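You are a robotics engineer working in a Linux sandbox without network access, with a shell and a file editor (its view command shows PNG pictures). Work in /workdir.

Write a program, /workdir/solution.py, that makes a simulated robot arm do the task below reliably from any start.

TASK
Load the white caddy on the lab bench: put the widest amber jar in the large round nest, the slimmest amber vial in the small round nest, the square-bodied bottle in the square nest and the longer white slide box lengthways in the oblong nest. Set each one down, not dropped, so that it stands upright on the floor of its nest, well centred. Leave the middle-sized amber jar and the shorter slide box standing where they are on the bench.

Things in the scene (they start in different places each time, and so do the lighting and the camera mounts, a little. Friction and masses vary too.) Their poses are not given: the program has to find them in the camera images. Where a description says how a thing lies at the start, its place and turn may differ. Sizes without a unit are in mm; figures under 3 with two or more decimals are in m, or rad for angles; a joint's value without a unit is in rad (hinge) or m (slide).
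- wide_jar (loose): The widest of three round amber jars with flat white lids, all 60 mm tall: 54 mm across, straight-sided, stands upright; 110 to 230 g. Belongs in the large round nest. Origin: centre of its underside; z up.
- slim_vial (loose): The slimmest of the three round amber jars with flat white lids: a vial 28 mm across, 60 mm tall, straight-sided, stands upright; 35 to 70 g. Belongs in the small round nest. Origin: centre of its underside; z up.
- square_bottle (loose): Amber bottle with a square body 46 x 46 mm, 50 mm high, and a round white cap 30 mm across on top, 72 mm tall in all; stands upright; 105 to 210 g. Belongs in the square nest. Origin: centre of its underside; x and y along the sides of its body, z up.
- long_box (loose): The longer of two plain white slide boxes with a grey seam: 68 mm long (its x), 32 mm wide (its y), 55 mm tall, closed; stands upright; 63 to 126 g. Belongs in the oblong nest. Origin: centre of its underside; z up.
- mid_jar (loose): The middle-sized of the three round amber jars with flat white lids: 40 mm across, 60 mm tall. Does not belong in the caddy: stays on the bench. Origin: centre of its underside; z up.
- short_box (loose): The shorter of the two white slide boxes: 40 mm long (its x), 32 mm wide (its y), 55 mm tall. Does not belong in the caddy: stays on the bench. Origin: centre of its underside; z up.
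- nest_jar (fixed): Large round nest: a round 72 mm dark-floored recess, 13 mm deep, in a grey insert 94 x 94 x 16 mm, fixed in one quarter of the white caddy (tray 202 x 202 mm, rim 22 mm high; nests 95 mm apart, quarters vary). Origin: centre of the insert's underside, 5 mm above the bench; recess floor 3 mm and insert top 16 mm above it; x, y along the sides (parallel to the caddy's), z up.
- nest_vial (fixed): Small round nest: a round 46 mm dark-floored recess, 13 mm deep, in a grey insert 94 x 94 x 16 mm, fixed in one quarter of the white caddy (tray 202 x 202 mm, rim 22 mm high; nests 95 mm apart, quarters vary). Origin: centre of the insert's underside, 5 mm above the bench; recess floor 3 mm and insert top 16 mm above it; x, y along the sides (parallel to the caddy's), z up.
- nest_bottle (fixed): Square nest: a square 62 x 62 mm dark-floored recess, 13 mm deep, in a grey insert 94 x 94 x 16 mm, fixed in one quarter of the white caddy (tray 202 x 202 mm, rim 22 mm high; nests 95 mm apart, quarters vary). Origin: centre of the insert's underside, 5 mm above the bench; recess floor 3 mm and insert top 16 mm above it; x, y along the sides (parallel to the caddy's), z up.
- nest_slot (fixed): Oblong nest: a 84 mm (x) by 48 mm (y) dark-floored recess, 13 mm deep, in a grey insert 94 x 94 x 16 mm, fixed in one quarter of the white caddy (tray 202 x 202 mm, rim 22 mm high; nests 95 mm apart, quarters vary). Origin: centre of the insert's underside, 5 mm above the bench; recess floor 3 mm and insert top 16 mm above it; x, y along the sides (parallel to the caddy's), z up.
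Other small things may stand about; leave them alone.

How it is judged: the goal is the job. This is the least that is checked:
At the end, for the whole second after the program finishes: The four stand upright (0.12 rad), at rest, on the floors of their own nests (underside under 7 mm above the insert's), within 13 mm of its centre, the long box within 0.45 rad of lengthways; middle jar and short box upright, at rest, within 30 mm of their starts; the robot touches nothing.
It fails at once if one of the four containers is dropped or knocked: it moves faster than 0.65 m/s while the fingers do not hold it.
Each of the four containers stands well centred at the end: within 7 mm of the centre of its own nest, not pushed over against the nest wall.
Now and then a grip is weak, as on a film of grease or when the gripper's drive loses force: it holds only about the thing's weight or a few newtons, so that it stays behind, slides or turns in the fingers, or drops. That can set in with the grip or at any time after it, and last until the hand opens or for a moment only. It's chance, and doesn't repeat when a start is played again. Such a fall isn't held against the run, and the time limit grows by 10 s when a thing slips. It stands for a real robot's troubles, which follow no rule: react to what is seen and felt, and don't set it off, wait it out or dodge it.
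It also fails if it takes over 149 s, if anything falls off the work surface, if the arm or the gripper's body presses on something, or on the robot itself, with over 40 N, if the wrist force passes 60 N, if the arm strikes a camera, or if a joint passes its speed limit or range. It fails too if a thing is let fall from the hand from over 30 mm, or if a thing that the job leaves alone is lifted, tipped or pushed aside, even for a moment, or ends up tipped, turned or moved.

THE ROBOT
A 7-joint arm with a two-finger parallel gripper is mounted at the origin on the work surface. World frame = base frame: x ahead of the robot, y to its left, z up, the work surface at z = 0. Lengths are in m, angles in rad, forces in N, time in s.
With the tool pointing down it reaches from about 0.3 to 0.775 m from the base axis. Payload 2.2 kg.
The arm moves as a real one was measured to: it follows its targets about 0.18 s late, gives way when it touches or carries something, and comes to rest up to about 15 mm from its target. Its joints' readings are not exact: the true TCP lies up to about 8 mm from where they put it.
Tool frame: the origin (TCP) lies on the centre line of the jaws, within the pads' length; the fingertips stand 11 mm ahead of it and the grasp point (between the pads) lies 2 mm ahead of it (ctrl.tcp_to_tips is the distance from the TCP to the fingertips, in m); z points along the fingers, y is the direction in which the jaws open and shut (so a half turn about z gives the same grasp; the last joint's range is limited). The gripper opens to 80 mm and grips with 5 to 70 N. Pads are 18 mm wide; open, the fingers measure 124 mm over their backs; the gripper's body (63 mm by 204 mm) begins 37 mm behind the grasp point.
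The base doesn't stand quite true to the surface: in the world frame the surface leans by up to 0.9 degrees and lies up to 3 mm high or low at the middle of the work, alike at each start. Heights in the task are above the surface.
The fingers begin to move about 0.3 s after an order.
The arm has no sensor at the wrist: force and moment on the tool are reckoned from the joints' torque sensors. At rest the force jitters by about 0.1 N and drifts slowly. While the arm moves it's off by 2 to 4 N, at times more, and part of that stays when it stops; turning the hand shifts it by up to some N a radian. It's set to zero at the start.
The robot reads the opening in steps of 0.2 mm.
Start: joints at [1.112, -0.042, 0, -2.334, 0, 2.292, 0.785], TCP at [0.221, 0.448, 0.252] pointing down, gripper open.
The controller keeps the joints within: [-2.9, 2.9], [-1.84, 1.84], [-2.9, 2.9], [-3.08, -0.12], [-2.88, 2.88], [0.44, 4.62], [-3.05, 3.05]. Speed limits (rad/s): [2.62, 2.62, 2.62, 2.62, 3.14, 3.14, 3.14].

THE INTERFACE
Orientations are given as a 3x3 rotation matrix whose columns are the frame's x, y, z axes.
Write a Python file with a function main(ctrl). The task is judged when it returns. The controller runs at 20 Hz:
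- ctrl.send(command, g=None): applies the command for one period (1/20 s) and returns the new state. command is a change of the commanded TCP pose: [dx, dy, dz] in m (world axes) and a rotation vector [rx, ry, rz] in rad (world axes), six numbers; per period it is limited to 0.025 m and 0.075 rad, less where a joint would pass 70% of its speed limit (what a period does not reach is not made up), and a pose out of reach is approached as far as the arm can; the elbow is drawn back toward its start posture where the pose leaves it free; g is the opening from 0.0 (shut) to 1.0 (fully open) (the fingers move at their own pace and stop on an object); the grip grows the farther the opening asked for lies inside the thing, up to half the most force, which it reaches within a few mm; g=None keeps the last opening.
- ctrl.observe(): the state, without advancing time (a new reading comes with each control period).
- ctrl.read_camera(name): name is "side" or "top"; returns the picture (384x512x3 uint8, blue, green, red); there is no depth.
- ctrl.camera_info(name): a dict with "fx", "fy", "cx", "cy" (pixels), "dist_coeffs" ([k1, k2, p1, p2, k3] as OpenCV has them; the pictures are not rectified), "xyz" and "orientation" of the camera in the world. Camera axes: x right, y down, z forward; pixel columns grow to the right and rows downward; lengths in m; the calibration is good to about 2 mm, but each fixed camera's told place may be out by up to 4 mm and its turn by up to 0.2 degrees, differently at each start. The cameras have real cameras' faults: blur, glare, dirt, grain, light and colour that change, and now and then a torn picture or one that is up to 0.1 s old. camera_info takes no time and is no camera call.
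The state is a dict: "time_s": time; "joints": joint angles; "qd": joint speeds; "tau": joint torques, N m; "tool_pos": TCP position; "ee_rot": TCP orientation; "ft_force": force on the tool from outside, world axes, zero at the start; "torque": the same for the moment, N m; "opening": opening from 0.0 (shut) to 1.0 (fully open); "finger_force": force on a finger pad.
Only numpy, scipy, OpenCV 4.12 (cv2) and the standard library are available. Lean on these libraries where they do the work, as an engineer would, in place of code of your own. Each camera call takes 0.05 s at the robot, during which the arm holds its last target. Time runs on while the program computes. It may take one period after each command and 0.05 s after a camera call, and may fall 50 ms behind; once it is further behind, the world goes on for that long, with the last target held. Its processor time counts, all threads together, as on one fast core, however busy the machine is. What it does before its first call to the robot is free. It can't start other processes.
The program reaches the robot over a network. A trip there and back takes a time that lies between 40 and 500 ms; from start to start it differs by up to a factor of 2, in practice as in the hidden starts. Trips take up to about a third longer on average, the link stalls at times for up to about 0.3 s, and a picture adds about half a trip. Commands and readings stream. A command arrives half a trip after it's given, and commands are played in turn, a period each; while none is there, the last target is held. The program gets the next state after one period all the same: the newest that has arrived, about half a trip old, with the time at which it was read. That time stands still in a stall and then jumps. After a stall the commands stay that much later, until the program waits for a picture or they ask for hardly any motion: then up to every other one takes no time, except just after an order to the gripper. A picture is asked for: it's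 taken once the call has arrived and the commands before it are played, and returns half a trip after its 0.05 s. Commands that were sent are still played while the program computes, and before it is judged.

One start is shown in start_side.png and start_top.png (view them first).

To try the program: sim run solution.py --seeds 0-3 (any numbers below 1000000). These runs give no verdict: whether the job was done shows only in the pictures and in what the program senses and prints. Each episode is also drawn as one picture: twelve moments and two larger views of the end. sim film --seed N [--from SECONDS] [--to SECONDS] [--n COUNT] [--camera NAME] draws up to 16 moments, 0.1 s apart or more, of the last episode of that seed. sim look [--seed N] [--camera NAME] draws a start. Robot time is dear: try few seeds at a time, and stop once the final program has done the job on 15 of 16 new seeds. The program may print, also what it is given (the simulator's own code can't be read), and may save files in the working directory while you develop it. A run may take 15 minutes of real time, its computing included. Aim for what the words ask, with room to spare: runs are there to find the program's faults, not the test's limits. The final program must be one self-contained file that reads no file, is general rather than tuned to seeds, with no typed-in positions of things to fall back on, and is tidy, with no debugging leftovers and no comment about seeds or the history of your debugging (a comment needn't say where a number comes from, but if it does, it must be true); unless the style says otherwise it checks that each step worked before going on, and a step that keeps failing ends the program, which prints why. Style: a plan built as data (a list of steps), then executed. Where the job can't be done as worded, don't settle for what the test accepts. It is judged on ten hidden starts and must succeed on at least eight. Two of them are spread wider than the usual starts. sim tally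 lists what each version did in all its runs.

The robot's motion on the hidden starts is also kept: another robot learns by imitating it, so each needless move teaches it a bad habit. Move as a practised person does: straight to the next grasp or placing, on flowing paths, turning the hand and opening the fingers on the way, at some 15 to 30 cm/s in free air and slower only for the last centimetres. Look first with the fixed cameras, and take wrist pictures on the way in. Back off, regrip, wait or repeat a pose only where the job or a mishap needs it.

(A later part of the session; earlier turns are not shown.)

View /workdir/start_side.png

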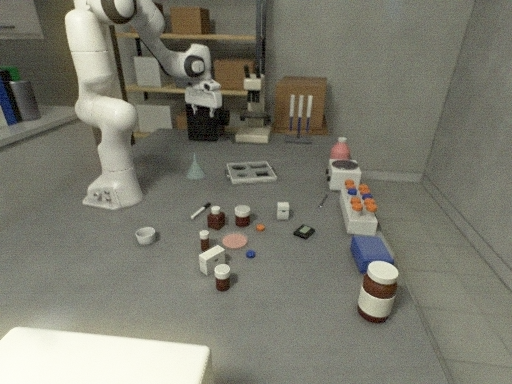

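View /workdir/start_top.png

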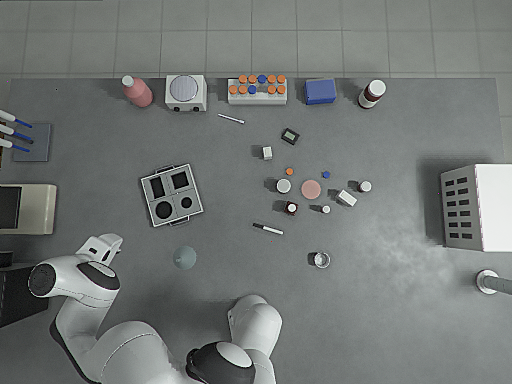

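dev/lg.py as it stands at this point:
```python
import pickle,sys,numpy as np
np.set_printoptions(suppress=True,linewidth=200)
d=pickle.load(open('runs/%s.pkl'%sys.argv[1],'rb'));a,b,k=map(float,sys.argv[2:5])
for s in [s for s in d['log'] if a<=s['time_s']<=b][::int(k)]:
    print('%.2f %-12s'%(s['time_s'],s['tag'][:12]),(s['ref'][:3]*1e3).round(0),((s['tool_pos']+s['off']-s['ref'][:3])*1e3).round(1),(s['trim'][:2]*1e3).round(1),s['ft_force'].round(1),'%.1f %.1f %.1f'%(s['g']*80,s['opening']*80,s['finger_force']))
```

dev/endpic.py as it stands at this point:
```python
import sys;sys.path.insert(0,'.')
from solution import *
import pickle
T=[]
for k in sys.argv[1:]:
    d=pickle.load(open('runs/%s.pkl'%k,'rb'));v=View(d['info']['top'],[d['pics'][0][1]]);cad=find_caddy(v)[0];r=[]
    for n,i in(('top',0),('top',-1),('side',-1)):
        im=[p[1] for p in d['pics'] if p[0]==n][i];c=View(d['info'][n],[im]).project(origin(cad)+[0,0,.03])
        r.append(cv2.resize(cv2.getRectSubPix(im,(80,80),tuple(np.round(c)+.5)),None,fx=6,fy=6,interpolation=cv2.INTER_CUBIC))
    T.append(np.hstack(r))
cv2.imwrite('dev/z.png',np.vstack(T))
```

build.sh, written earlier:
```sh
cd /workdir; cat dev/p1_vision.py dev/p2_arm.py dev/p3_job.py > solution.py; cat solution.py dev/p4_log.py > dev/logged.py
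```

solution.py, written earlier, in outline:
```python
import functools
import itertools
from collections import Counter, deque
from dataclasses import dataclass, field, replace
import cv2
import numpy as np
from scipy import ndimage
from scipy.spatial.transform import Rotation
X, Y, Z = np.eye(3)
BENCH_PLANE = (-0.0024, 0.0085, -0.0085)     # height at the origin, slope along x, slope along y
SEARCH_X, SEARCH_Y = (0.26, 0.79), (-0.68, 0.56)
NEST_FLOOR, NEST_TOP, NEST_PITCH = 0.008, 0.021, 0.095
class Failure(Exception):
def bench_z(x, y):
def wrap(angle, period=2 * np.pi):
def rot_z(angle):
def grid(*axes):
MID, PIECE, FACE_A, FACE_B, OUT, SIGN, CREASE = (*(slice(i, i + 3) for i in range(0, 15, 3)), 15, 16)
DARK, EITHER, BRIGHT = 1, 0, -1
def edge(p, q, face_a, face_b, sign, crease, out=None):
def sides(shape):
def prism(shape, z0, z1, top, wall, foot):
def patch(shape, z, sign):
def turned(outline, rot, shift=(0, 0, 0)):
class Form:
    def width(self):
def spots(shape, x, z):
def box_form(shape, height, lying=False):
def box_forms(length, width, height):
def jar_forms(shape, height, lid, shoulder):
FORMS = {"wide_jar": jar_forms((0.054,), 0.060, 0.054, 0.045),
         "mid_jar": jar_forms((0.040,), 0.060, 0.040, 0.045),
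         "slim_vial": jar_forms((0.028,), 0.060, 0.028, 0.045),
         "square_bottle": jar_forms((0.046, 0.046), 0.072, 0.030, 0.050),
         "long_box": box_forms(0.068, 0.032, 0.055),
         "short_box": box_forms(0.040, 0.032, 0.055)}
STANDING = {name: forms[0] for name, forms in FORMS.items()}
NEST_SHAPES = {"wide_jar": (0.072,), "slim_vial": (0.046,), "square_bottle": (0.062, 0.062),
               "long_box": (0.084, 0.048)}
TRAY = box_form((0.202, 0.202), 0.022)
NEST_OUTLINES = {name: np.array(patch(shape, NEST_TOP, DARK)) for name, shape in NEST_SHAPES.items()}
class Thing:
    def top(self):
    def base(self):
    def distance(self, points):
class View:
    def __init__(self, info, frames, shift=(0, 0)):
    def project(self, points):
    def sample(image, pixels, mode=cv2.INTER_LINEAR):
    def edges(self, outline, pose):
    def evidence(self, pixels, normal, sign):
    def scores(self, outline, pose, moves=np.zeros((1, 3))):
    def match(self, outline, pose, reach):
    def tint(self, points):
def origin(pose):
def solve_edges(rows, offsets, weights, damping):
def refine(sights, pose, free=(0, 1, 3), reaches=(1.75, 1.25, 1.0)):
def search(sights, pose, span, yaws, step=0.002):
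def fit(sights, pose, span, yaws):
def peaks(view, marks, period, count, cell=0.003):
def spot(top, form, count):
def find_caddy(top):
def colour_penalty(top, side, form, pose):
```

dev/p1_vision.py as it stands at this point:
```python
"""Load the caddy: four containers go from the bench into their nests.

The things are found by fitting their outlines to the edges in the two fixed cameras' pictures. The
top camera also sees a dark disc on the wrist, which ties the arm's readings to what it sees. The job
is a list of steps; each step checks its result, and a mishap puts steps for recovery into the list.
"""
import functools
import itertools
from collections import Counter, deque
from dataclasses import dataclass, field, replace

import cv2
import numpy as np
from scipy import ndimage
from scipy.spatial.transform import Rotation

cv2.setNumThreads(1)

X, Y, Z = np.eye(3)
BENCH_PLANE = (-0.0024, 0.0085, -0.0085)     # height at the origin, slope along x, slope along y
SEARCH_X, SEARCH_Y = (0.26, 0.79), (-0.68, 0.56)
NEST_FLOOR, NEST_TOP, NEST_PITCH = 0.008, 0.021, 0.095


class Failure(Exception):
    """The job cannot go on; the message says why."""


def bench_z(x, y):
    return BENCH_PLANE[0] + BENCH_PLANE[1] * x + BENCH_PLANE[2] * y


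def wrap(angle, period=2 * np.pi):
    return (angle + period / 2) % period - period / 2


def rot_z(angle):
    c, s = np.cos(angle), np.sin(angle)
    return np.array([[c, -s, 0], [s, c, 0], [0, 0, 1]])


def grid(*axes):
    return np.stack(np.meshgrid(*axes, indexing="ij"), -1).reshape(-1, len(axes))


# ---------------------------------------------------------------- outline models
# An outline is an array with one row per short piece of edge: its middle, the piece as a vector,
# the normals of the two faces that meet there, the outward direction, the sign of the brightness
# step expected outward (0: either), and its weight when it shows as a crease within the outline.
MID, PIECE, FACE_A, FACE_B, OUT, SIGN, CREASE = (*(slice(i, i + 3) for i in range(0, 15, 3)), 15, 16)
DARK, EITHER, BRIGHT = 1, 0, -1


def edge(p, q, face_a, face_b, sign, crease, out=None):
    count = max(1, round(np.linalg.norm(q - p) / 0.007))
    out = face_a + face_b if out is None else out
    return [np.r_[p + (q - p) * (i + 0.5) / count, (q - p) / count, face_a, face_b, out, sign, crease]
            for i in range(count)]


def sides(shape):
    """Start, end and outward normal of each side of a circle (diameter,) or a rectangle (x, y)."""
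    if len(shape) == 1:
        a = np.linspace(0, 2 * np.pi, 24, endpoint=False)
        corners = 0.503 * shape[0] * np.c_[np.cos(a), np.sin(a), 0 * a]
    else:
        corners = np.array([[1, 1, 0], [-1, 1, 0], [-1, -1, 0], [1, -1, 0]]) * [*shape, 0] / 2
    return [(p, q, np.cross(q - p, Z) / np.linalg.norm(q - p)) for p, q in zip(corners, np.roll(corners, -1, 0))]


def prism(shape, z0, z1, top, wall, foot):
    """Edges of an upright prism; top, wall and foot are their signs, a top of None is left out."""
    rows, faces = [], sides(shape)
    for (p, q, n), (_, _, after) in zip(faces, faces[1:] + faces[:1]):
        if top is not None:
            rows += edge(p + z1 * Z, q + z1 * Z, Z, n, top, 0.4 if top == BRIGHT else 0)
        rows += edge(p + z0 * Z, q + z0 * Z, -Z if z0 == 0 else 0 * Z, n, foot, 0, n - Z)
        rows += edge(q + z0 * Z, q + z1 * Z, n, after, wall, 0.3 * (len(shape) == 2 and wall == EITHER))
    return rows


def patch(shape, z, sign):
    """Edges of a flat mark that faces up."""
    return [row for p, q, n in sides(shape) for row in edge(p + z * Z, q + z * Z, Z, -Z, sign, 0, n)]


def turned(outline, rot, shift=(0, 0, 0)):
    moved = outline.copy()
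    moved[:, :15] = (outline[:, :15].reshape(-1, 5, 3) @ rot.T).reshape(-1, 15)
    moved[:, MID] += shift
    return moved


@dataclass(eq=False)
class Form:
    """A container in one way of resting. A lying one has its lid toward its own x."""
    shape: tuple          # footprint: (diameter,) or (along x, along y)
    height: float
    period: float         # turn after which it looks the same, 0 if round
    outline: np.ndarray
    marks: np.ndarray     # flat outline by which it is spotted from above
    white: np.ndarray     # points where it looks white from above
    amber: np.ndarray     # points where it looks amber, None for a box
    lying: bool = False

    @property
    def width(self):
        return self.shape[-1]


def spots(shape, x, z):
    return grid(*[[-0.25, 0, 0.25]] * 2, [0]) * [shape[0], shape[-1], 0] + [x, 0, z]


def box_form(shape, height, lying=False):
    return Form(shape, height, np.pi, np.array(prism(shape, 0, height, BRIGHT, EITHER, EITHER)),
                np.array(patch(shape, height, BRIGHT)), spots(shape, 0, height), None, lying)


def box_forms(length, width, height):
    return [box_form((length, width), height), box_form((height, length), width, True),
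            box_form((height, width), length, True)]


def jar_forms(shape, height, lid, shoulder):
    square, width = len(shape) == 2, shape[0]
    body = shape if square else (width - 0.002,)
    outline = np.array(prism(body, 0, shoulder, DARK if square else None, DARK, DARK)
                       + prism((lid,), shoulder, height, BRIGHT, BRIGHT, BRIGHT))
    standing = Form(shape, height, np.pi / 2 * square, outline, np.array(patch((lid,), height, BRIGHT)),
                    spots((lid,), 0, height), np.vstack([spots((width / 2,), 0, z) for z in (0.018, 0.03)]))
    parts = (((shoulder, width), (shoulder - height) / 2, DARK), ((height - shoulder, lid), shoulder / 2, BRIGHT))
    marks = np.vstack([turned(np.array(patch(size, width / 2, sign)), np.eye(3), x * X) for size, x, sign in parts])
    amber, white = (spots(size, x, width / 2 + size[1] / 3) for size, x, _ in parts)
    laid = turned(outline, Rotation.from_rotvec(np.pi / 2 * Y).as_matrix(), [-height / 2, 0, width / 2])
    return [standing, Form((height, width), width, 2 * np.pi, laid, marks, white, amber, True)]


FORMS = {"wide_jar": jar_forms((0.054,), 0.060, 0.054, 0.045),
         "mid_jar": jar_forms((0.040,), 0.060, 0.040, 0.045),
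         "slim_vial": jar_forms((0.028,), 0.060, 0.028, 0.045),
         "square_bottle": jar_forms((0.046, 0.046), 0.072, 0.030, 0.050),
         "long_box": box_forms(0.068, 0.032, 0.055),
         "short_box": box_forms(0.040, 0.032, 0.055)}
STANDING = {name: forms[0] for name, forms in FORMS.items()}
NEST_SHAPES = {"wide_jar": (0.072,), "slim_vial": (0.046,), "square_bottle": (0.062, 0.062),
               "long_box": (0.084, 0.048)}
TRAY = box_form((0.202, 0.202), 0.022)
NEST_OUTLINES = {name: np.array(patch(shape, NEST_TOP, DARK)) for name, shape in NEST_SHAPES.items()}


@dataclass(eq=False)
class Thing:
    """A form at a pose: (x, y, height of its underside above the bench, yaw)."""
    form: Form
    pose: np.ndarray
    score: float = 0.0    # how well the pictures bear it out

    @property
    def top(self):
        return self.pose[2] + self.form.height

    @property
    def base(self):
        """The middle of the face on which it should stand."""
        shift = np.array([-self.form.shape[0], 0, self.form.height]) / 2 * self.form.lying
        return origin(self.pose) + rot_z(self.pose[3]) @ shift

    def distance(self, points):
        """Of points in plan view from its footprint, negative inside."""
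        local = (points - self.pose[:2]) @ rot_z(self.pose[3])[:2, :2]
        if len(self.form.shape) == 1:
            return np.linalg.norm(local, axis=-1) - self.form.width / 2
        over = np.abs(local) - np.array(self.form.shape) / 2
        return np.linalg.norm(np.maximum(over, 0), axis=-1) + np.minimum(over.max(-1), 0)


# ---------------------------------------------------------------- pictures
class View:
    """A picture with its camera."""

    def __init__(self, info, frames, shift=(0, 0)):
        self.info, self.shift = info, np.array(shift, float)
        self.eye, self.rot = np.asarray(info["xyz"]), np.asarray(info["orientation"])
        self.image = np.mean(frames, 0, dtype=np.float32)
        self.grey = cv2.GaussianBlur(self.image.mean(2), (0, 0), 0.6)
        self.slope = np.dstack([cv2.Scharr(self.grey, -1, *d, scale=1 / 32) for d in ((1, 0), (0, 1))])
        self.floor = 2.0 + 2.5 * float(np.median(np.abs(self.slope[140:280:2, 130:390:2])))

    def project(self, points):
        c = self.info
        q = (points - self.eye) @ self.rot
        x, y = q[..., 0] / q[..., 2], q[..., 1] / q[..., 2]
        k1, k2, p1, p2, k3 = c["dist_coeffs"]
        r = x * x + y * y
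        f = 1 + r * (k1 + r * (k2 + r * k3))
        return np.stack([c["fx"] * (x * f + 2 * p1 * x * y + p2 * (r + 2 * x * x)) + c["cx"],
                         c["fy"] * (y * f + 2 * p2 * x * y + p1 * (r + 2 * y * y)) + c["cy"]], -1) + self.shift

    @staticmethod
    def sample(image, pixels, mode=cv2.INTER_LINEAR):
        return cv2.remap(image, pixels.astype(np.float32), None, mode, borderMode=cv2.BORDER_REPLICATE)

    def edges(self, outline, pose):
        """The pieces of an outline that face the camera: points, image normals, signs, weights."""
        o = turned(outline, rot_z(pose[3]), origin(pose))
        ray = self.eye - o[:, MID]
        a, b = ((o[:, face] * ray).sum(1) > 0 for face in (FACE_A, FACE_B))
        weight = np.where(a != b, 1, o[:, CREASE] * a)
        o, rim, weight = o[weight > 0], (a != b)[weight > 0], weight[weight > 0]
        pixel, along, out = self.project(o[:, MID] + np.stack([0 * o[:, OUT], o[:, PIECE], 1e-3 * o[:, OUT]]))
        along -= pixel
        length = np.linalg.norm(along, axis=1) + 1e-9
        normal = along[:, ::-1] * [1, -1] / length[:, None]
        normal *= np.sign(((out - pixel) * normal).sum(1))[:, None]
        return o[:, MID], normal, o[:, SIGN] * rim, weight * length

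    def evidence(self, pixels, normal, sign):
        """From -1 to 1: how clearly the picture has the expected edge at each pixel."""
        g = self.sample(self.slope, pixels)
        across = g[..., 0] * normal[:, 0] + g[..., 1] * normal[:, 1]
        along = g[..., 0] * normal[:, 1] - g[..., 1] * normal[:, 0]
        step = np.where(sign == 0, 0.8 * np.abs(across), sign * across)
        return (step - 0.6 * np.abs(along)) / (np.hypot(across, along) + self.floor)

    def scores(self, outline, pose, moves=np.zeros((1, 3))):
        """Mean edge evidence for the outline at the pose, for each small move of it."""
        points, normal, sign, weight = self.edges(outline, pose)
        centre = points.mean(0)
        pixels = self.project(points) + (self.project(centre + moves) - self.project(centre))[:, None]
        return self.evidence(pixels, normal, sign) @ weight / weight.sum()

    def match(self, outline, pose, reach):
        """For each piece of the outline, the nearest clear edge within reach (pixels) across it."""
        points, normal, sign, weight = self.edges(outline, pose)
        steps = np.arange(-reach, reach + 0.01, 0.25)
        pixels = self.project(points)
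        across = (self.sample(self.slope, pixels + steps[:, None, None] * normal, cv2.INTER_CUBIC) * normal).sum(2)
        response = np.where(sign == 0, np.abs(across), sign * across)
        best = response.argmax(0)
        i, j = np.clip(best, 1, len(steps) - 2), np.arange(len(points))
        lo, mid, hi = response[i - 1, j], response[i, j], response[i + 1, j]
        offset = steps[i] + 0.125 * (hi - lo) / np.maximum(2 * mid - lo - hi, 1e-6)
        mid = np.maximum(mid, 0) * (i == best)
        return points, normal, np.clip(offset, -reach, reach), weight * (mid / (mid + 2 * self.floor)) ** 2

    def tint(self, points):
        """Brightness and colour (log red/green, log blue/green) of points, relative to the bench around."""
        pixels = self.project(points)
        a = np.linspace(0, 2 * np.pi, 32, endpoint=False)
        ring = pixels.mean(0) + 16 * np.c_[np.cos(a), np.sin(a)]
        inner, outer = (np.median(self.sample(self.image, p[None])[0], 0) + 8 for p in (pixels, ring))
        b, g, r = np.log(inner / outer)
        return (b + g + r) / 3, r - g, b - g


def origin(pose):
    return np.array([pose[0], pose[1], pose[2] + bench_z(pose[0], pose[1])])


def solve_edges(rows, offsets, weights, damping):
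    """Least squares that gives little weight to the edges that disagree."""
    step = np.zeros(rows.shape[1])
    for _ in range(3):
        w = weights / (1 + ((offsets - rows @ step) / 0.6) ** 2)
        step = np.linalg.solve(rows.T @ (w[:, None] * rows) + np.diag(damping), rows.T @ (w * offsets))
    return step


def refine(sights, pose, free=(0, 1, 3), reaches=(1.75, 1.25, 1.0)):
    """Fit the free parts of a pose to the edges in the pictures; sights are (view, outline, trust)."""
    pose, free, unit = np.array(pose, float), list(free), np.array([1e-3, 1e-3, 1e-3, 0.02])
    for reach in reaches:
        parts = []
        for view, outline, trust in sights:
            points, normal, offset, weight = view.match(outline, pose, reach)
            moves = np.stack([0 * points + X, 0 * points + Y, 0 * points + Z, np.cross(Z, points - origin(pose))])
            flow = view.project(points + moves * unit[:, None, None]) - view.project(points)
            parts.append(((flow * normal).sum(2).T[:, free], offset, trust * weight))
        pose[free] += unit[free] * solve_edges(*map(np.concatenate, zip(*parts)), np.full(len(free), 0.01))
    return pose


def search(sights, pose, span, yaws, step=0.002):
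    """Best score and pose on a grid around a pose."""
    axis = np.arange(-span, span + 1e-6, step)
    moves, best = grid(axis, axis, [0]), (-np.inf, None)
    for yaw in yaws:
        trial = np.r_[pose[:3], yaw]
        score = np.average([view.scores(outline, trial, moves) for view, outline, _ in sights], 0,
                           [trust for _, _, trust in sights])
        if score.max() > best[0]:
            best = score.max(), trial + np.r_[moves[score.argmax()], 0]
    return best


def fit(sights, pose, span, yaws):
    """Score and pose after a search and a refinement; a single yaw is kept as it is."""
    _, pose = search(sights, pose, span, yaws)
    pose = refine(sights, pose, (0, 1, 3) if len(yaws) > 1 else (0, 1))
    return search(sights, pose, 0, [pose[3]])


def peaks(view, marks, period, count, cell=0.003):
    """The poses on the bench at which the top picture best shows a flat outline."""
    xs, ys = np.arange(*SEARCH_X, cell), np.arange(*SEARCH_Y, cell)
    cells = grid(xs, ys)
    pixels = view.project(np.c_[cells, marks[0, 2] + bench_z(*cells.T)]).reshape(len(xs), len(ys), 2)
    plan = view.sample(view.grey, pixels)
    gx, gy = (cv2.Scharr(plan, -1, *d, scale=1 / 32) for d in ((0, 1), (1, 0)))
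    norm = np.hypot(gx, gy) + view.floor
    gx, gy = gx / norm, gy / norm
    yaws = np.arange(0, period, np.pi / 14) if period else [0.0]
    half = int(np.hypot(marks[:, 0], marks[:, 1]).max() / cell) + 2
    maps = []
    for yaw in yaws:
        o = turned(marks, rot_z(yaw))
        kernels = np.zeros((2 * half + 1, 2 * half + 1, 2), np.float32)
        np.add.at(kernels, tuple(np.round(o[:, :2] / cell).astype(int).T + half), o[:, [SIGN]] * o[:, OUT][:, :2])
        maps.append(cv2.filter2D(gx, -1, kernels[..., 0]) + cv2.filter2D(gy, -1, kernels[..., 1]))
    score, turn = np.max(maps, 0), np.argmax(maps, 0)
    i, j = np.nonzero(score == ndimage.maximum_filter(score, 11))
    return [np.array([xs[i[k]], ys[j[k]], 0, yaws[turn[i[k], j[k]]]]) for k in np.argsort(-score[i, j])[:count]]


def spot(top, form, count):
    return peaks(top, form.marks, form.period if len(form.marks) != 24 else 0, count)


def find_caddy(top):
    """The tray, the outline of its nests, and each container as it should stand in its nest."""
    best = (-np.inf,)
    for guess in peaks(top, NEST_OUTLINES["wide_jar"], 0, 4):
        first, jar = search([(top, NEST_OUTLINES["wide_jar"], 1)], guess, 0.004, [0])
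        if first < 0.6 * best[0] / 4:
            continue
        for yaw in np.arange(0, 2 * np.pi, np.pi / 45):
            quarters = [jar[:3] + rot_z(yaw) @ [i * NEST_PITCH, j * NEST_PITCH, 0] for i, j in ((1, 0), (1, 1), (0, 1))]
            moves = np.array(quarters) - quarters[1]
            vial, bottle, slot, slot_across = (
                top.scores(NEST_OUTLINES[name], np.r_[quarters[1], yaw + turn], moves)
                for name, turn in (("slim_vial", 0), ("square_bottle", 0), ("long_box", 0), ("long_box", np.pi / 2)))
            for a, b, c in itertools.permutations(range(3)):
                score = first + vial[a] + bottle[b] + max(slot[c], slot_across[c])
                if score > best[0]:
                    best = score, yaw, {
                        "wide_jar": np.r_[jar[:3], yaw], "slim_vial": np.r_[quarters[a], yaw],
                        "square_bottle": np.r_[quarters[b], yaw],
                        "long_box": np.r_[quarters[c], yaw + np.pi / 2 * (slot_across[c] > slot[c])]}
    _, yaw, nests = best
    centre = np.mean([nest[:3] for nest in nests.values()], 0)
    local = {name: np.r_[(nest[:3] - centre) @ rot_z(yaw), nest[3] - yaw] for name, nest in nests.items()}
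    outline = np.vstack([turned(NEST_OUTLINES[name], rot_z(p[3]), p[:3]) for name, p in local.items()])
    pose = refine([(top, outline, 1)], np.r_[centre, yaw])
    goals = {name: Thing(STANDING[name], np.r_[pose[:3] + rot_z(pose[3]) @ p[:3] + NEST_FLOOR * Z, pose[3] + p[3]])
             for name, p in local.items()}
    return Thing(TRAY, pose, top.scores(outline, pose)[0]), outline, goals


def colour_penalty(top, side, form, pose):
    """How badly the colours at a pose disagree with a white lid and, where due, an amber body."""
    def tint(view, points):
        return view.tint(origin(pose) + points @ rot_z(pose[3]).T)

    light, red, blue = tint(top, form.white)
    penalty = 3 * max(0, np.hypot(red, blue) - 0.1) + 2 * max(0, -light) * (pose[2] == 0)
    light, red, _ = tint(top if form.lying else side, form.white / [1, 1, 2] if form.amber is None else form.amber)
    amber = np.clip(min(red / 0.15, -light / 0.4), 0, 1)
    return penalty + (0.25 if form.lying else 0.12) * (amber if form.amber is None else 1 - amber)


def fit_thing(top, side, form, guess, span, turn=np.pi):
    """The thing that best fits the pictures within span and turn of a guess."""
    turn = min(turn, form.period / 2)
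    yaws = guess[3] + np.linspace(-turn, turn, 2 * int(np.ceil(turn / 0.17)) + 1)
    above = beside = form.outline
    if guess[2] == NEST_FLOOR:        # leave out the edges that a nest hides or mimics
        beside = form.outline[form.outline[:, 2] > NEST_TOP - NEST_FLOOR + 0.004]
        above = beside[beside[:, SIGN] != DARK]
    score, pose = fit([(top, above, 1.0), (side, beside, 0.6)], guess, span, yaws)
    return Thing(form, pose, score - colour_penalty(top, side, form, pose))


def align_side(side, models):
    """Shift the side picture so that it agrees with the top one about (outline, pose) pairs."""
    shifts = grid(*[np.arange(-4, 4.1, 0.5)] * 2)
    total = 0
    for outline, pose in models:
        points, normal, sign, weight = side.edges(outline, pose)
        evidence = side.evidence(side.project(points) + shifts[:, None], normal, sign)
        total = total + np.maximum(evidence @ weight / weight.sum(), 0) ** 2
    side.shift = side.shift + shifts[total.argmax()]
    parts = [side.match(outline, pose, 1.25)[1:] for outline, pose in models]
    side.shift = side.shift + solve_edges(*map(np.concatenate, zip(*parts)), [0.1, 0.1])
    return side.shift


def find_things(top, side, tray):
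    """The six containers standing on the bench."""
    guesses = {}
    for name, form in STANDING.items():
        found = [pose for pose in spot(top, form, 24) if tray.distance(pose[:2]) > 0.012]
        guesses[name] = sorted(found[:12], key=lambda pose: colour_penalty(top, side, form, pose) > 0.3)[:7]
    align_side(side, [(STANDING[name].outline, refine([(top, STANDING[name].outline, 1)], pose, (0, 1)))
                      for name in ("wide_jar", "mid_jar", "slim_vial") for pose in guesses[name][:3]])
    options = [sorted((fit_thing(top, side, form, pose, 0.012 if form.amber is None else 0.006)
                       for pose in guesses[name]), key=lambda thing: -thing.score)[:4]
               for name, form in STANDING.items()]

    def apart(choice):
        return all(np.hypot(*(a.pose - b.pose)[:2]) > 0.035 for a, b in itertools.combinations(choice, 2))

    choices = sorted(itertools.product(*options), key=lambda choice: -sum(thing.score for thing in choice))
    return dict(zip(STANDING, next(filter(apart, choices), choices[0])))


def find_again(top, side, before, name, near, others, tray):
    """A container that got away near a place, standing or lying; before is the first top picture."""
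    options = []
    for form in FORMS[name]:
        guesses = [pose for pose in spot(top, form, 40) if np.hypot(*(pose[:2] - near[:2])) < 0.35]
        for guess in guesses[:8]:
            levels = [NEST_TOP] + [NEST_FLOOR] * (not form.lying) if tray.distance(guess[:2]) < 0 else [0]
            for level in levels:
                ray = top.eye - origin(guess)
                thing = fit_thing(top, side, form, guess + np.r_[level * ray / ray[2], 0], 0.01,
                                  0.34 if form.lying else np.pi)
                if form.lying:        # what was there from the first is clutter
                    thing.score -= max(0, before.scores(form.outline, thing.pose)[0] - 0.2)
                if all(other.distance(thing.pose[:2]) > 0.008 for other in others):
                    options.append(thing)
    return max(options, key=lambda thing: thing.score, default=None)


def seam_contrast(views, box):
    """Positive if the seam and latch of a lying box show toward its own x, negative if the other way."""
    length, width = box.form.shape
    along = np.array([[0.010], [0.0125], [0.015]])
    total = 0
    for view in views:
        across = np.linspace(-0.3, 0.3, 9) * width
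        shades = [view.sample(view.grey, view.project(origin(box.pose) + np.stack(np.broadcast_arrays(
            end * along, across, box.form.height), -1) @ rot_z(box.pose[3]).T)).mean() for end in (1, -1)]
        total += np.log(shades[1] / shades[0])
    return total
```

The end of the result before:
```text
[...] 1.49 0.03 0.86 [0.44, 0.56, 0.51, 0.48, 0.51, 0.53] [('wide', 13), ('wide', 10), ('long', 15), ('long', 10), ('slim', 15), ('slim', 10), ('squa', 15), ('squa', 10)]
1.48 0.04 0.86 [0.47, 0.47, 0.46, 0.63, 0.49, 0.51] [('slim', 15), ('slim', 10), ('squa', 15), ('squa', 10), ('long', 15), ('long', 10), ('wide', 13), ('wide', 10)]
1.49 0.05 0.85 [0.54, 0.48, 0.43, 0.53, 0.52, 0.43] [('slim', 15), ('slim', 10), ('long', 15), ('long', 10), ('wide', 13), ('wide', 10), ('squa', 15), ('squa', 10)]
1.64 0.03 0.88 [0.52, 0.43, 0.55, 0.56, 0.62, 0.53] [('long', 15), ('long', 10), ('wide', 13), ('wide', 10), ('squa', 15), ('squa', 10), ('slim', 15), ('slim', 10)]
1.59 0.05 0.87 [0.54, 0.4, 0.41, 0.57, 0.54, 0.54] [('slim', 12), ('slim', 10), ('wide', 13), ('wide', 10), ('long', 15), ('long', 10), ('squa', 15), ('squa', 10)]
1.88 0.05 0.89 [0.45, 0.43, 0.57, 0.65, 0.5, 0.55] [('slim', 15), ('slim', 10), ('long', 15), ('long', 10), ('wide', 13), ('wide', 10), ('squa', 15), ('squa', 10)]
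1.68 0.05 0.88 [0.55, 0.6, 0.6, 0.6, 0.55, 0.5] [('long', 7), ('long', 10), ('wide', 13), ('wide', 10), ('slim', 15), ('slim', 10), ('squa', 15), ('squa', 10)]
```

```bash
cd /workdir; python3 - <<'E'
p='dev/p1_vision.py';s=open(p).read()
a=s.index('def spot(');b=s.index('def find_caddy');s=s[:a]+s[b:]
s=s.replace("def peaks(view, marks, period, count,","def peaks(view, marks, count,")
s=s.replace('''    yaws = np.arange(0, period, np.pi / 14) if period else [0.0]
    half = int(np.hypot(marks[:, 0], marks[:, 1]).max() / cell) + 2
''','''    radii = np.hypot(marks[:, 0], marks[:, 1])
    period = 2 * np.pi if np.ptp(marks[:, SIGN]) else np.pi
    yaws = np.arange(0, period, np.pi / 14) if np.ptp(radii) > 1e-4 else [0.0]
    half = int(radii.max() / cell) + 2
''').replace('"wide_jar"], 0, 4)','"wide_jar"], 4)').replace("spot(top, form,","peaks(top, form.marks,")
open(p,'w').write(s)
E
cat > dev/p5_drop.py <<'E'


_send=_Log.send;_D={'n':0,'done':False}
def _dropping(s,d,g=None):
    if 'rng' not in _D:
        r=_D['rng']=np.random.default_rng(int(s.c.camera_info('top')['xyz'][0]*1e6));_D['name']=NAMES[r.integers(len(NAMES))];_D['f']=r.uniform(.2,.7);print('inject',_D['name'],round(_D['f'],2))
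    if _TAG[0]=='carry '+_D['name'] and not _D['done']:
        j=_TAG[-1];a,b=j.things[_D['name']].pose[:2],j.goals[_D['name']].pose[:2]
        if _D['n'] or np.hypot(*(j.arm.pose[:2]-a))+.04>_D['f']*np.hypot(*(b-a)):
            _D['n']+=1;g=min(1,(STANDING[_D['name']].width+.006)/.08);_D['done']=_D['n']>5
    return _send(s,d,g)
_Log.send=_dropping
E
cat >> dev/build.sh <<'E'
(cat dev/logged.py; echo "NAMES=${1:-list(NEST_SHAPES)}"; cat dev/p5_drop.py) > dev/dropped.py
E
mv runs/* old/; sh dev/build.sh; sim run dev/logged.py --seeds 12-15 | grep -v drawn
```

```text
seed 12: ran (44.23 s, 1.02 s of it while the program computed)
  peaks (forces smoothed over 0.04 s; joint_speed as a share of its limit): {'wrist_N': 11.02, 'joint_speed': 0.28}
  printed:
    log 340495
    Loaded; off centre by 0.4 mm (wide_jar), 1.8 mm (slim_vial), 1.4 mm (square_bottle), 1.6 mm (long_box)
    scores 0.67 0.73 0.62 0.61
seed 13: ran (47.06 s, 0.97 s of it while the program computed)
  peaks (forces smoothed over 0.04 s; joint_speed as a share of its limit): {'wrist_N': 12.27, 'joint_speed': 0.29}
  printed:
    log 354089
    Loaded; off centre by 1.4 mm (wide_jar), 1.2 mm (slim_vial), 1.7 mm (square_bottle), 1.1 mm (long_box)
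    scores 0.68 0.62 0.54 0.54
seed 14: ran (60.38 s, 1.79 s of it while the program computed)
  peaks (forces smoothed over 0.04 s; joint_speed as a share of its limit): {'wrist_N': 10.94, 'joint_speed': 0.51}
  printed:
    log 351278
    carry slim_vial: the grip went weak on lifting
    carry slim_vial: the grip went weak on lifting
    inspect : not seated well: long_box
      found (False, (0.068, 0.032), array([0.554, 0.116, 0.008, 0.232]), np.float64(0.62)) 48.4
    Loaded; off centre by 3.1 mm (wide_jar), 5.0 mm (slim_vial), 1.3 mm (square_bottle), 4.4 mm (long_box)
    scores 0.59 0.71 0.58 0.61 0.60 0.72 0.58 0.62 0.59 0.71 0.59 0.63
    WEAK 2 (8.2917, 'carry slim_vial', 4.6) (10.7, 'carry slim_vial', 3.5)
seed 15: ran (45.53 s, 1.05 s of it while the program computed)
  peaks (forces smoothed over 0.04 s; joint_speed as a share of its limit): {'wrist_N': 9.92, 'joint_speed': 0.26}
  printed:
    log 326103
    Loaded; off centre by 1.3 mm (wide_jar), 0.3 mm (slim_vial), 1.2 mm (square_bottle), 1.2 mm (long_box)
    scores 0.64 0.56 0.68 0.62
4 run
```

```bash
cd /workdir; python3 dev/lg.py 351278 7.8 12 2; python3 - <<'E'
import sys;sys.path.insert(0,'.')
from solution import *
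import pickle
np.set_printoptions(suppress=True,linewidth=160,precision=1)
d=pickle.load(open('runs/351278.pkl','rb'));L=d['log'];P=d['pics'];I=d['info']
top,side=View(I['top'],[P[0][1],P[1][1]]),View(I['side'],[P[2][1]])
tray,o,G=find_caddy(top);th=find_things(top,side,tray);align_side(side,[(o,tray.pose)])
print([(p[0],p[2]['time_s']) for p in P])
ts=[i for i in range(4,len(P)) if P[i][0]=='side' and P[i-1][0]=='top']
for i in ts:
  t,s=View(I['top'],[P[i-1][1]]),View(I['side'],[P[i][1]],side.shift)
  print([(n,(fit_thing(t,s,g.form,g.pose,.012,.3).pose-g.pose)*1e3) for n,g in G.items()])
for a,b in zip(L,L[1:]):
    if a['tag'][:4]=='grip' and b['tag'][:4]=='carr' or b['tag'][:4]=='rele' and a['tag'][:4]=='carr':
        n=a['tag'].split()[1];print(a['tag'],a['time_s'],(a['tool_pos']+a['off']-origin((th if a['tag'][0]=='g' else G)[n].pose))*1e3,a['off']*1e3,a['ref'][3].round(2))
E
python3 dev/endpic.py 351278
```

View /workdir/pics/film_39_14.png

```text
7.85 grip slim_vi [ 488. -422.   51.] [ 0.6 -1.  -0.8] [ 2. -3.] [-0.6  0.1 -1.1] 16.0 46.5 0.0
7.95 grip slim_vi [ 488. -422.   51.] [ 0.6 -1.1 -0.9] [ 2. -3.] [-0.5  0.2 -0.9] 16.0 36.5 0.0
8.05 grip slim_vi [ 488. -422.   51.] [ 0.7 -1.1 -0.8] [ 2. -3.] [-0.3  0.2 -0.5] 16.0 27.3 35.0
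8.15 carry slim_v [ 488. -422.   52.] [ 0.8 -1.1 -1.5] [ 1.7 -2.4] [-0.6  0.6 -0.2] 16.0 27.3 34.8
8.22 carry slim_v [ 488. -422.   57.] [ 0.9 -1.1 -6.9] [ 1.4 -2.1] [-0.4  0.8 -0.1] 16.0 27.3 34.8
8.34 lower slim_v [ 488. -422.   70.] [  0.9  -1.2 -19.1] [ 1.3 -2. ] [-1.3  1.2 -0.1] 16.0 27.8 1.7
8.45 lower slim_v [ 488. -422.   76.] [  1.1  -1.6 -24.9] [ 1.2 -1.9] [-1.3  1.3 -1.2] 16.0 27.8 1.5
8.54 lower slim_v [ 488. -422.   75.] [  2.2  -2.6 -17.8] [ 0.9 -1.5] [-0.5  0.7 -1.4] 16.0 27.8 1.5
8.65 lower slim_v [ 488. -422.   68.] [ 3.5 -3.2 -0.4] [ 0.1 -0.7] [-0.6  0.3  0.3] 16.0 27.8 1.5
8.74 lower slim_v [ 488. -422.   62.] [ 4.5 -3.4 12.5] [-1.1  0.1] [0.2 0.7 0.3] 16.0 27.8 1.5
8.85 lower slim_v [ 488. -422.   57.] [ 4.  -2.6 17. ] [-2.1  0.6] [-0.7  0.8  0. ] 16.0 27.8 1.5
8.94 lower slim_v [ 488. -422.   53.] [ 2.4 -1.3 16.6] [-2.2  0.4] [ 0.3  0.5 -0.6] 16.0 27.8 1.5
9.04 lower slim_v [ 488. -422.   51.] [ 1.3 -0.8 12.4] [-1.7 -0. ] [ 1.  -0.2  0.5] 16.0 27.8 1.5
9.15 lower slim_v [ 488. -422.   51.] [ 0.5 -0.6  5.8] [-1.5 -0.1] [ 1.1  0.8 -0.7] 58.0 27.8 1.5
9.25 lower slim_v [ 488. -422.   51.] [-0.2 -0.4  1. ] [-1.5 -0.1] [0.1 0.1 0.1] 58.0 27.8 1.5
9.32 lower slim_v [ 488. -422.   51.] [-0.5 -0.3 -0.9] [-1.5 -0.1] [-1.1  0.2  0. ] 58.0 27.8 1.5
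9.45 lower slim_v [ 488. -422.   51.] [-0.6 -0.2 -1.5] [-1.5 -0.1] [-0.6 -0.   0.3] 58.0 27.8 1.5
9.55 lower slim_v [ 488. -422.   51.] [-0.5 -0.2 -1.6] [-1.5 -0.1] [-0.8  0.2  0.2] 58.0 28.0 0.1
9.64 lower slim_v [ 488. -422.   51.] [-0.5 -0.1 -1.6] [-1.5 -0.1] [-0.9  0.2  0.4] 58.0 33.8 0.0
9.75 grip slim_vi [ 488. -422.   51.] [-0.5 -0.  -1.7] [-1.5 -0.1] [-1.1  0.4  0.6] 16.0 44.1 0.0
9.84 grip slim_vi [ 488. -422.   51.] [-0.6 -0.  -1.8] [-1.5 -0.1] [-1.1  0.4  0.3] 16.0 53.3 0.0
9.94 grip slim_vi [ 488. -422.   51.] [-0.6 -0.  -1.8] [-1.5 -0.1] [-1.3  0.4  0.2] 16.0 57.5 0.0
10.29 grip slim_vi [ 488. -422.   51.] [-0.7 -0.1 -1.9] [-1.5 -0.1] [-1.1  0.4  0.5] 16.0 42.4 0.0
10.39 grip slim_vi [ 488. -422.   51.] [-0.7 -0.1 -1.9] [-1.5 -0.1] [-1.1  0.4  0.2] 16.0 32.4 0.0
10.49 grip slim_vi [ 488. -422.   51.] [-0.6 -0.1 -1.9] [-1.5 -0.1] [-1.5  0.8  1. ] 16.0 27.3 34.8
10.59 carry slim_v [ 488. -422.   52.] [-0.5 -0.1 -2.6] [-1.3 -0.1] [-1.1  0.6  1. ] 16.0 27.3 34.8
10.70 carry slim_v [ 488. -422.   57.] [-0.5 -0.1 -8. ] [-1.1 -0. ] [-1.1  0.4  0. ] 16.0 27.8 3.5
10.79 lower slim_v [ 488. -422.   66.] [ -0.5  -0.1 -16.6] [-1.1 -0. ] [-1.2  0.6  0.1] 16.0 27.8 1.6
10.89 lower slim_v [ 488. -422.   68.] [ -0.1  -0.4 -17.2] [-1.1  0. ] [-0.3  0.9 -0.8] 16.0 27.8 1.5
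11.00 lower slim_v [ 488. -422.   63.] [ 1.2 -1.3 -6.9] [-1.4  0.3] [-0.   0.7 -1.2] 16.0 27.8 1.5
11.09 lower slim_v [ 488. -422.   58.] [ 2.1 -1.7  4.5] [-2.   0.8] [-0.1 -0.3 -0.8] 16.0 27.8 1.5
11.19 lower slim_v [ 488. -422.   54.] [ 2.6 -2.  11.6] [-2.6  1.2] [-1.1  0.2 -0.2] 16.0 27.8 1.5
11.30 lower slim_v [ 488. -422.   51.] [ 1.4 -0.9 11.9] [-3.1  1.5] [ 0.  -0.  -0.3] 16.0 27.8 1.5
11.40 lower slim_v [ 488. -422.   51.] [ 0.2 -0.   7.9] [-2.9  1.3] [ 0.4  0.7 -0.3] 58.0 27.8 1.5
11.49 lower slim_v [ 488. -422.   51.] [-0.5  0.3  3.7] [-2.9  1.3] [ 0.2 -0.4  0.5] 58.0 27.8 1.5
11.60 lower slim_v [ 488. -422.   51.] [-1.   0.5  0.2] [-2.9  1.3] [0.7 0.4 0.1] 58.0 27.8 1.5
11.70 lower slim_v [ 488. -422.   51.] [-1.2  0.6 -1. ] [-2.9  1.3] [ 0.6  0.4 -0.5] 58.0 27.8 1.5
11.80 lower slim_v [ 488. -422.   51.] [-1.1  0.6 -1. ] [-2.9  1.3] [ 0.1  0.3 -0.8] 58.0 28.5 0.1
11.89 grip slim_vi [ 488. -422.   51.] [-1.1  0.6 -1. ] [-2.9  1.3] [ 0.3  0.3 -0.8] 16.0 35.3 0.0
12.00 grip slim_vi [ 488. -422.   51.] [-1.1  0.6 -1. ] [-2.9  1.3] [ 0.4  0.3 -1. ] 16.0 45.8 0.0
[('top', 0.1667), ('top', 0.3833), ('side', 0.6), ('top', 6.375), ('top', 7.7917), ('top', 10.1917), ('top', 12.3917), ('top', 16.3167), ('top', 22.1), ('top', 30.3667), ('top', 39.4), ('top', 46.6), ('side', 46.825), ('top', 47.05), ('top', 47.2667), ('top', 47.4917), ('side', 47.6917), ('side', 47.9333), ('side', 48.15), ('top', 48.5667), ('top', 48.8083), ('side', 49.0), ('top', 53.25), ('top', 58.7167), ('side', 58.9333)]
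[('wide_jar', array([2.9, 1. , 0. , 0. ])), ('slim_vial', array([5. , 0.7, 0. , 0. ])), ('square_bottle', array([  1. ,  -0.7,   0. , -67.5])), ('long_box', array([  6.2,   1.9,   0. , -23.7]))]
[('wide_jar', array([2.9, 1. , 0. , 0. ])), ('slim_vial', array([5. , 0.7, 0. , 0. ])), ('square_bottle', array([  1. ,  -0.7,   0. , -68.7])), ('long_box', array([  6.2,   1.8,   0. , -24.1]))]
[('wide_jar', array([2.9, 1. , 0. , 0. ])), ('slim_vial', array([5. , 0.7, 0. , 0. ])), ('square_bottle', array([  1.1,  -0.6,   0. , -61.6])), ('long_box', array([  5.9,   1.9,   0. , -26.5]))]
[('wide_jar', array([3., 1., 0., 0.])), ('slim_vial', array([5. , 0.7, 0. , 0. ])), ('square_bottle', array([  1.1,  -0.7,   0. , -68.7])), ('long_box', array([ -4. ,  -1.9,   0. , -13. ]))]
grip slim_vial 8.05 [ 0.7 -1.1 45.2] [-4.   7.5 -0.4] 1.05
grip slim_vial 10.4917 [-0.6 -0.1 44.1] [-4.2  7.4 -0.4] 1.05
grip slim_vial 12.6417 [-1.1  0.6 44.9] [-4.2  7.3 -0.4] 1.05
carry slim_vial 17.925 [ 2.2  0.1 42.7] [-10.    2.4  -0.3] 1.05
grip long_box 22.35 [ 1.3 -0.6 45.9] [-7.3  6.1 -0.1] 1.94
carry long_box 26.5 [ 2.1  0.7 44.5] [-9.5  2.8 -0.1] 3.4
grip wide_jar 30.6167 [ 2.6 -0.2 46.3] [-6.8  6.1  0.1] 2.88
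carry wide_jar 34.6833 [ 4.3 -0.1 45.4] [-9.3  1.9  0.1] 2.88
grip square_bottle 39.6417 [ 3.  -1.7 47.2] [-4.6  7.1  0.1] 2.47
carry square_bottle 43.9583 [ 1.4 -3.7 47.9] [-9.3  2.2  0.2] 1.83
grip long_box 53.55 [-97.1 287.   50.9] [-8.2  4.   0.5] 3.37
carry long_box 55.75 [ 1.   0.4 46.2] [-8.2  4.   0.5] 3.4
Traceback (most recent call last):
  File "/workdir/dev/endpic.py", line 8, in <module>
    im=[p[1] for p in d['pics'] if p[0]==n][i];c=View(d['info'][n],[im]).project(origin(cad)+[0,0,.03])
                                                                                 ~~~~~~^^^^^
  File "/workdir/solution.py", line 258, in origin
    return np.array([pose[0], pose[1], pose[2] + bench_z(pose[0], pose[1])])
                     ~~~~^^^
TypeError: 'Thing' object is not subscriptable
```

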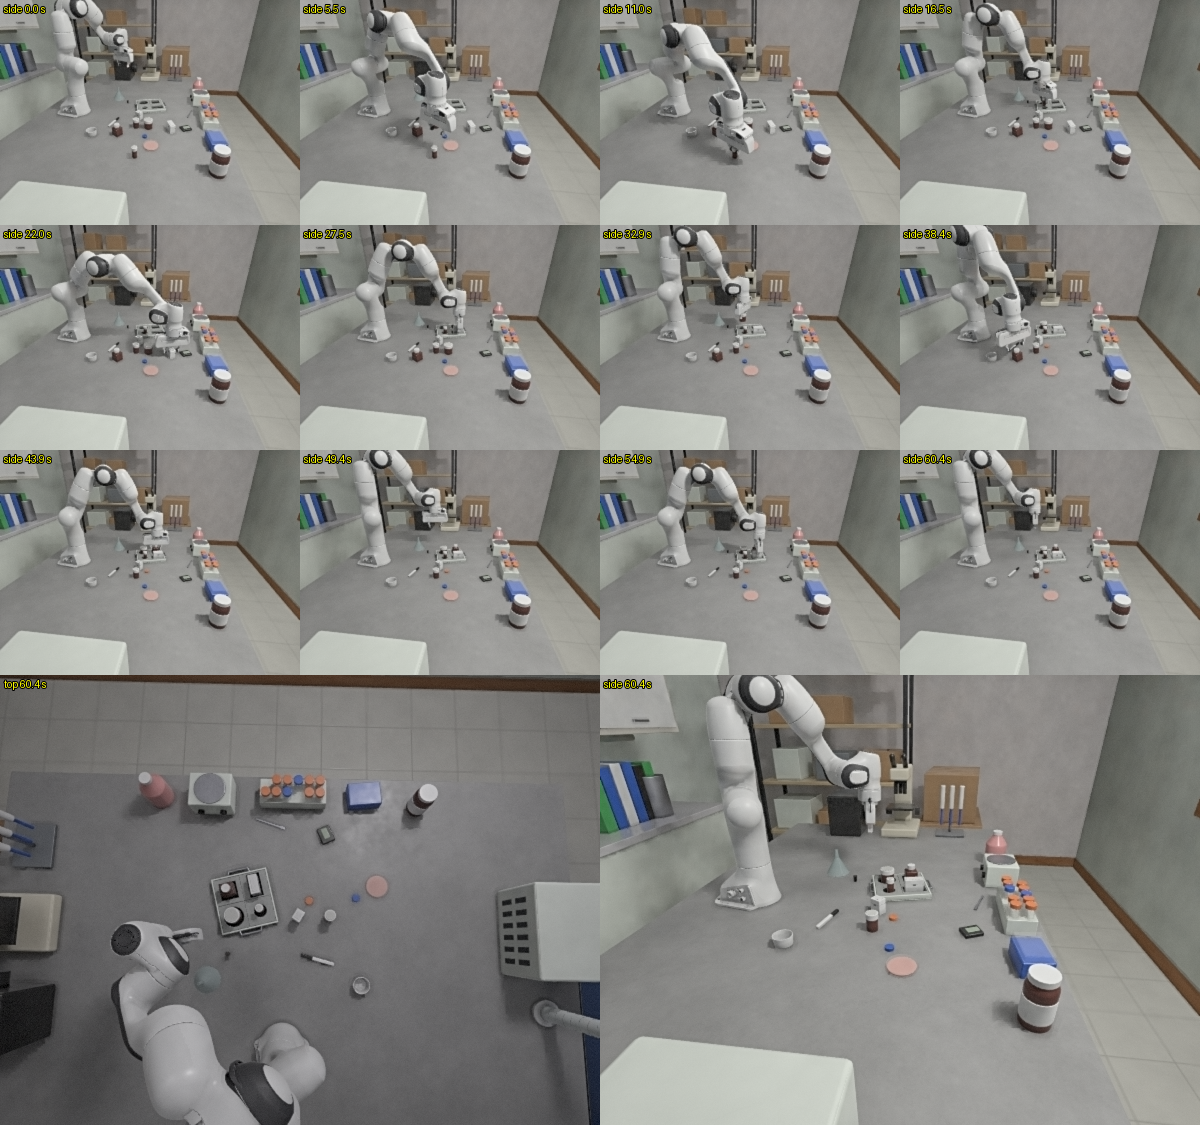

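```bash
cd /workdir; cat > dev/an4.py <<'E'
import sys;sys.path.insert(0,'.')
from solution import *
import pickle
np.set_printoptions(suppress=True,linewidth=160,precision=1)
T=[]
for k,ii in(('runs/351278',(12,-1)),('old/328882',(-1,))):
  d=pickle.load(open(k+'.pkl','rb'));L=d['log'];P=d['pics'];I=d['info']
  top,side=View(I['top'],[P[0][1],P[1][1]]),View(I['side'],[P[2][1]])
  tray,o,G=find_caddy(top);th=find_things(top,side,tray);align_side(side,[(o,tray.pose)]);g=G['long_box']
  for i in ii:
    t,s=View(I['top'],[P[i-1][1]]),View(I['side'],[P[i][1]],side.shift);b=fit_thing(t,s,g.form,g.pose,.012,.3);r=[]
    for v in(t,s):
        q=np.round(v.project(origin(g.pose)+[0,0,.03]));im=cv2.resize(cv2.getRectSubPix(v.image.astype('u1'),(37,37),tuple(q)),None,fx=11,fy=11,interpolation=cv2.INTER_CUBIC)
        for p in (v.project(v.edges(g.form.outline,b.pose)[0])-q+18.5)*11:cv2.circle(im,tuple(p.astype(int)),2,(0,0,255),-1)
        for p in (v.project(v.edges(o,tray.pose)[0])-q+18.5)*11:cv2.circle(im,tuple(p.astype(int)),2,(0,255,0),-1)
        r.append(im)
    T.append(np.vstack(r))
  for a,b in zip(L,L[1:]):
    if 'box' in a['tag'] and a['tag']!=b['tag']: print(a['tag'],(a['tool_pos']+a['off']-origin(g.pose))*1e3,a['ee_rot'][:2,2]*1e3,(a['ref'][:3]-origin(g.pose))*1e3)
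cv2.imwrite('dev/z.png',np.hstack(T))
E
python3 dev/an4.py
```

View /workdir/dev/z.png

```text
reach long_box [ 102.6 -280.9   60.3] [-4.7  6.9] [ 105.5 -283.9   41.3]
grip long_box [ 106.8 -284.4   41.2] [-2.6  2.4] [ 105.5 -283.9   41.3]
carry long_box [ 2.1  0.7 44.5] [ -4.8 -10.4] [ 1.   0.3 39.4]
release long_box [ 2.2  0.6 44.6] [ -6. -10.] [ 1.   0.3 42.5]
find long_box [-207.2  212.9  181.1] [  8.6 -10.3] [-207.5  213.8  180.7]
reach long_box [ 6.4  2.1 50.2] [-5.4 -9.6] [ 6.3  1.9 46. ]
grip long_box [ 8.4  3.1 46.2] [-4.7 -9.3] [ 6.3  1.9 46. ]
carry long_box [ 1.   0.4 46.2] [-7.6 -7.7] [ 2.2  0.6 39. ]
release long_box [ 1.1  0.5 46.2] [-7.4 -7.6] [ 2.2  0.6 44.2]
reach long_box [-213.2 -458.2   60.7] [-0.3 -5.8] [-209.2 -460.5   40.4]
grip long_box [-207.7 -460.6   42.3] [-1.7 -2.3] [-209.2 -460.5   40.1]
carry long_box [ 2.1 -0.2 48.5] [-4.  -3.6] [ 1.5  0.3 42.3]
release long_box [ 2.3 -0.3 48.4] [-1.4 -8.7] [ 1.5  0.3 46.5]
```

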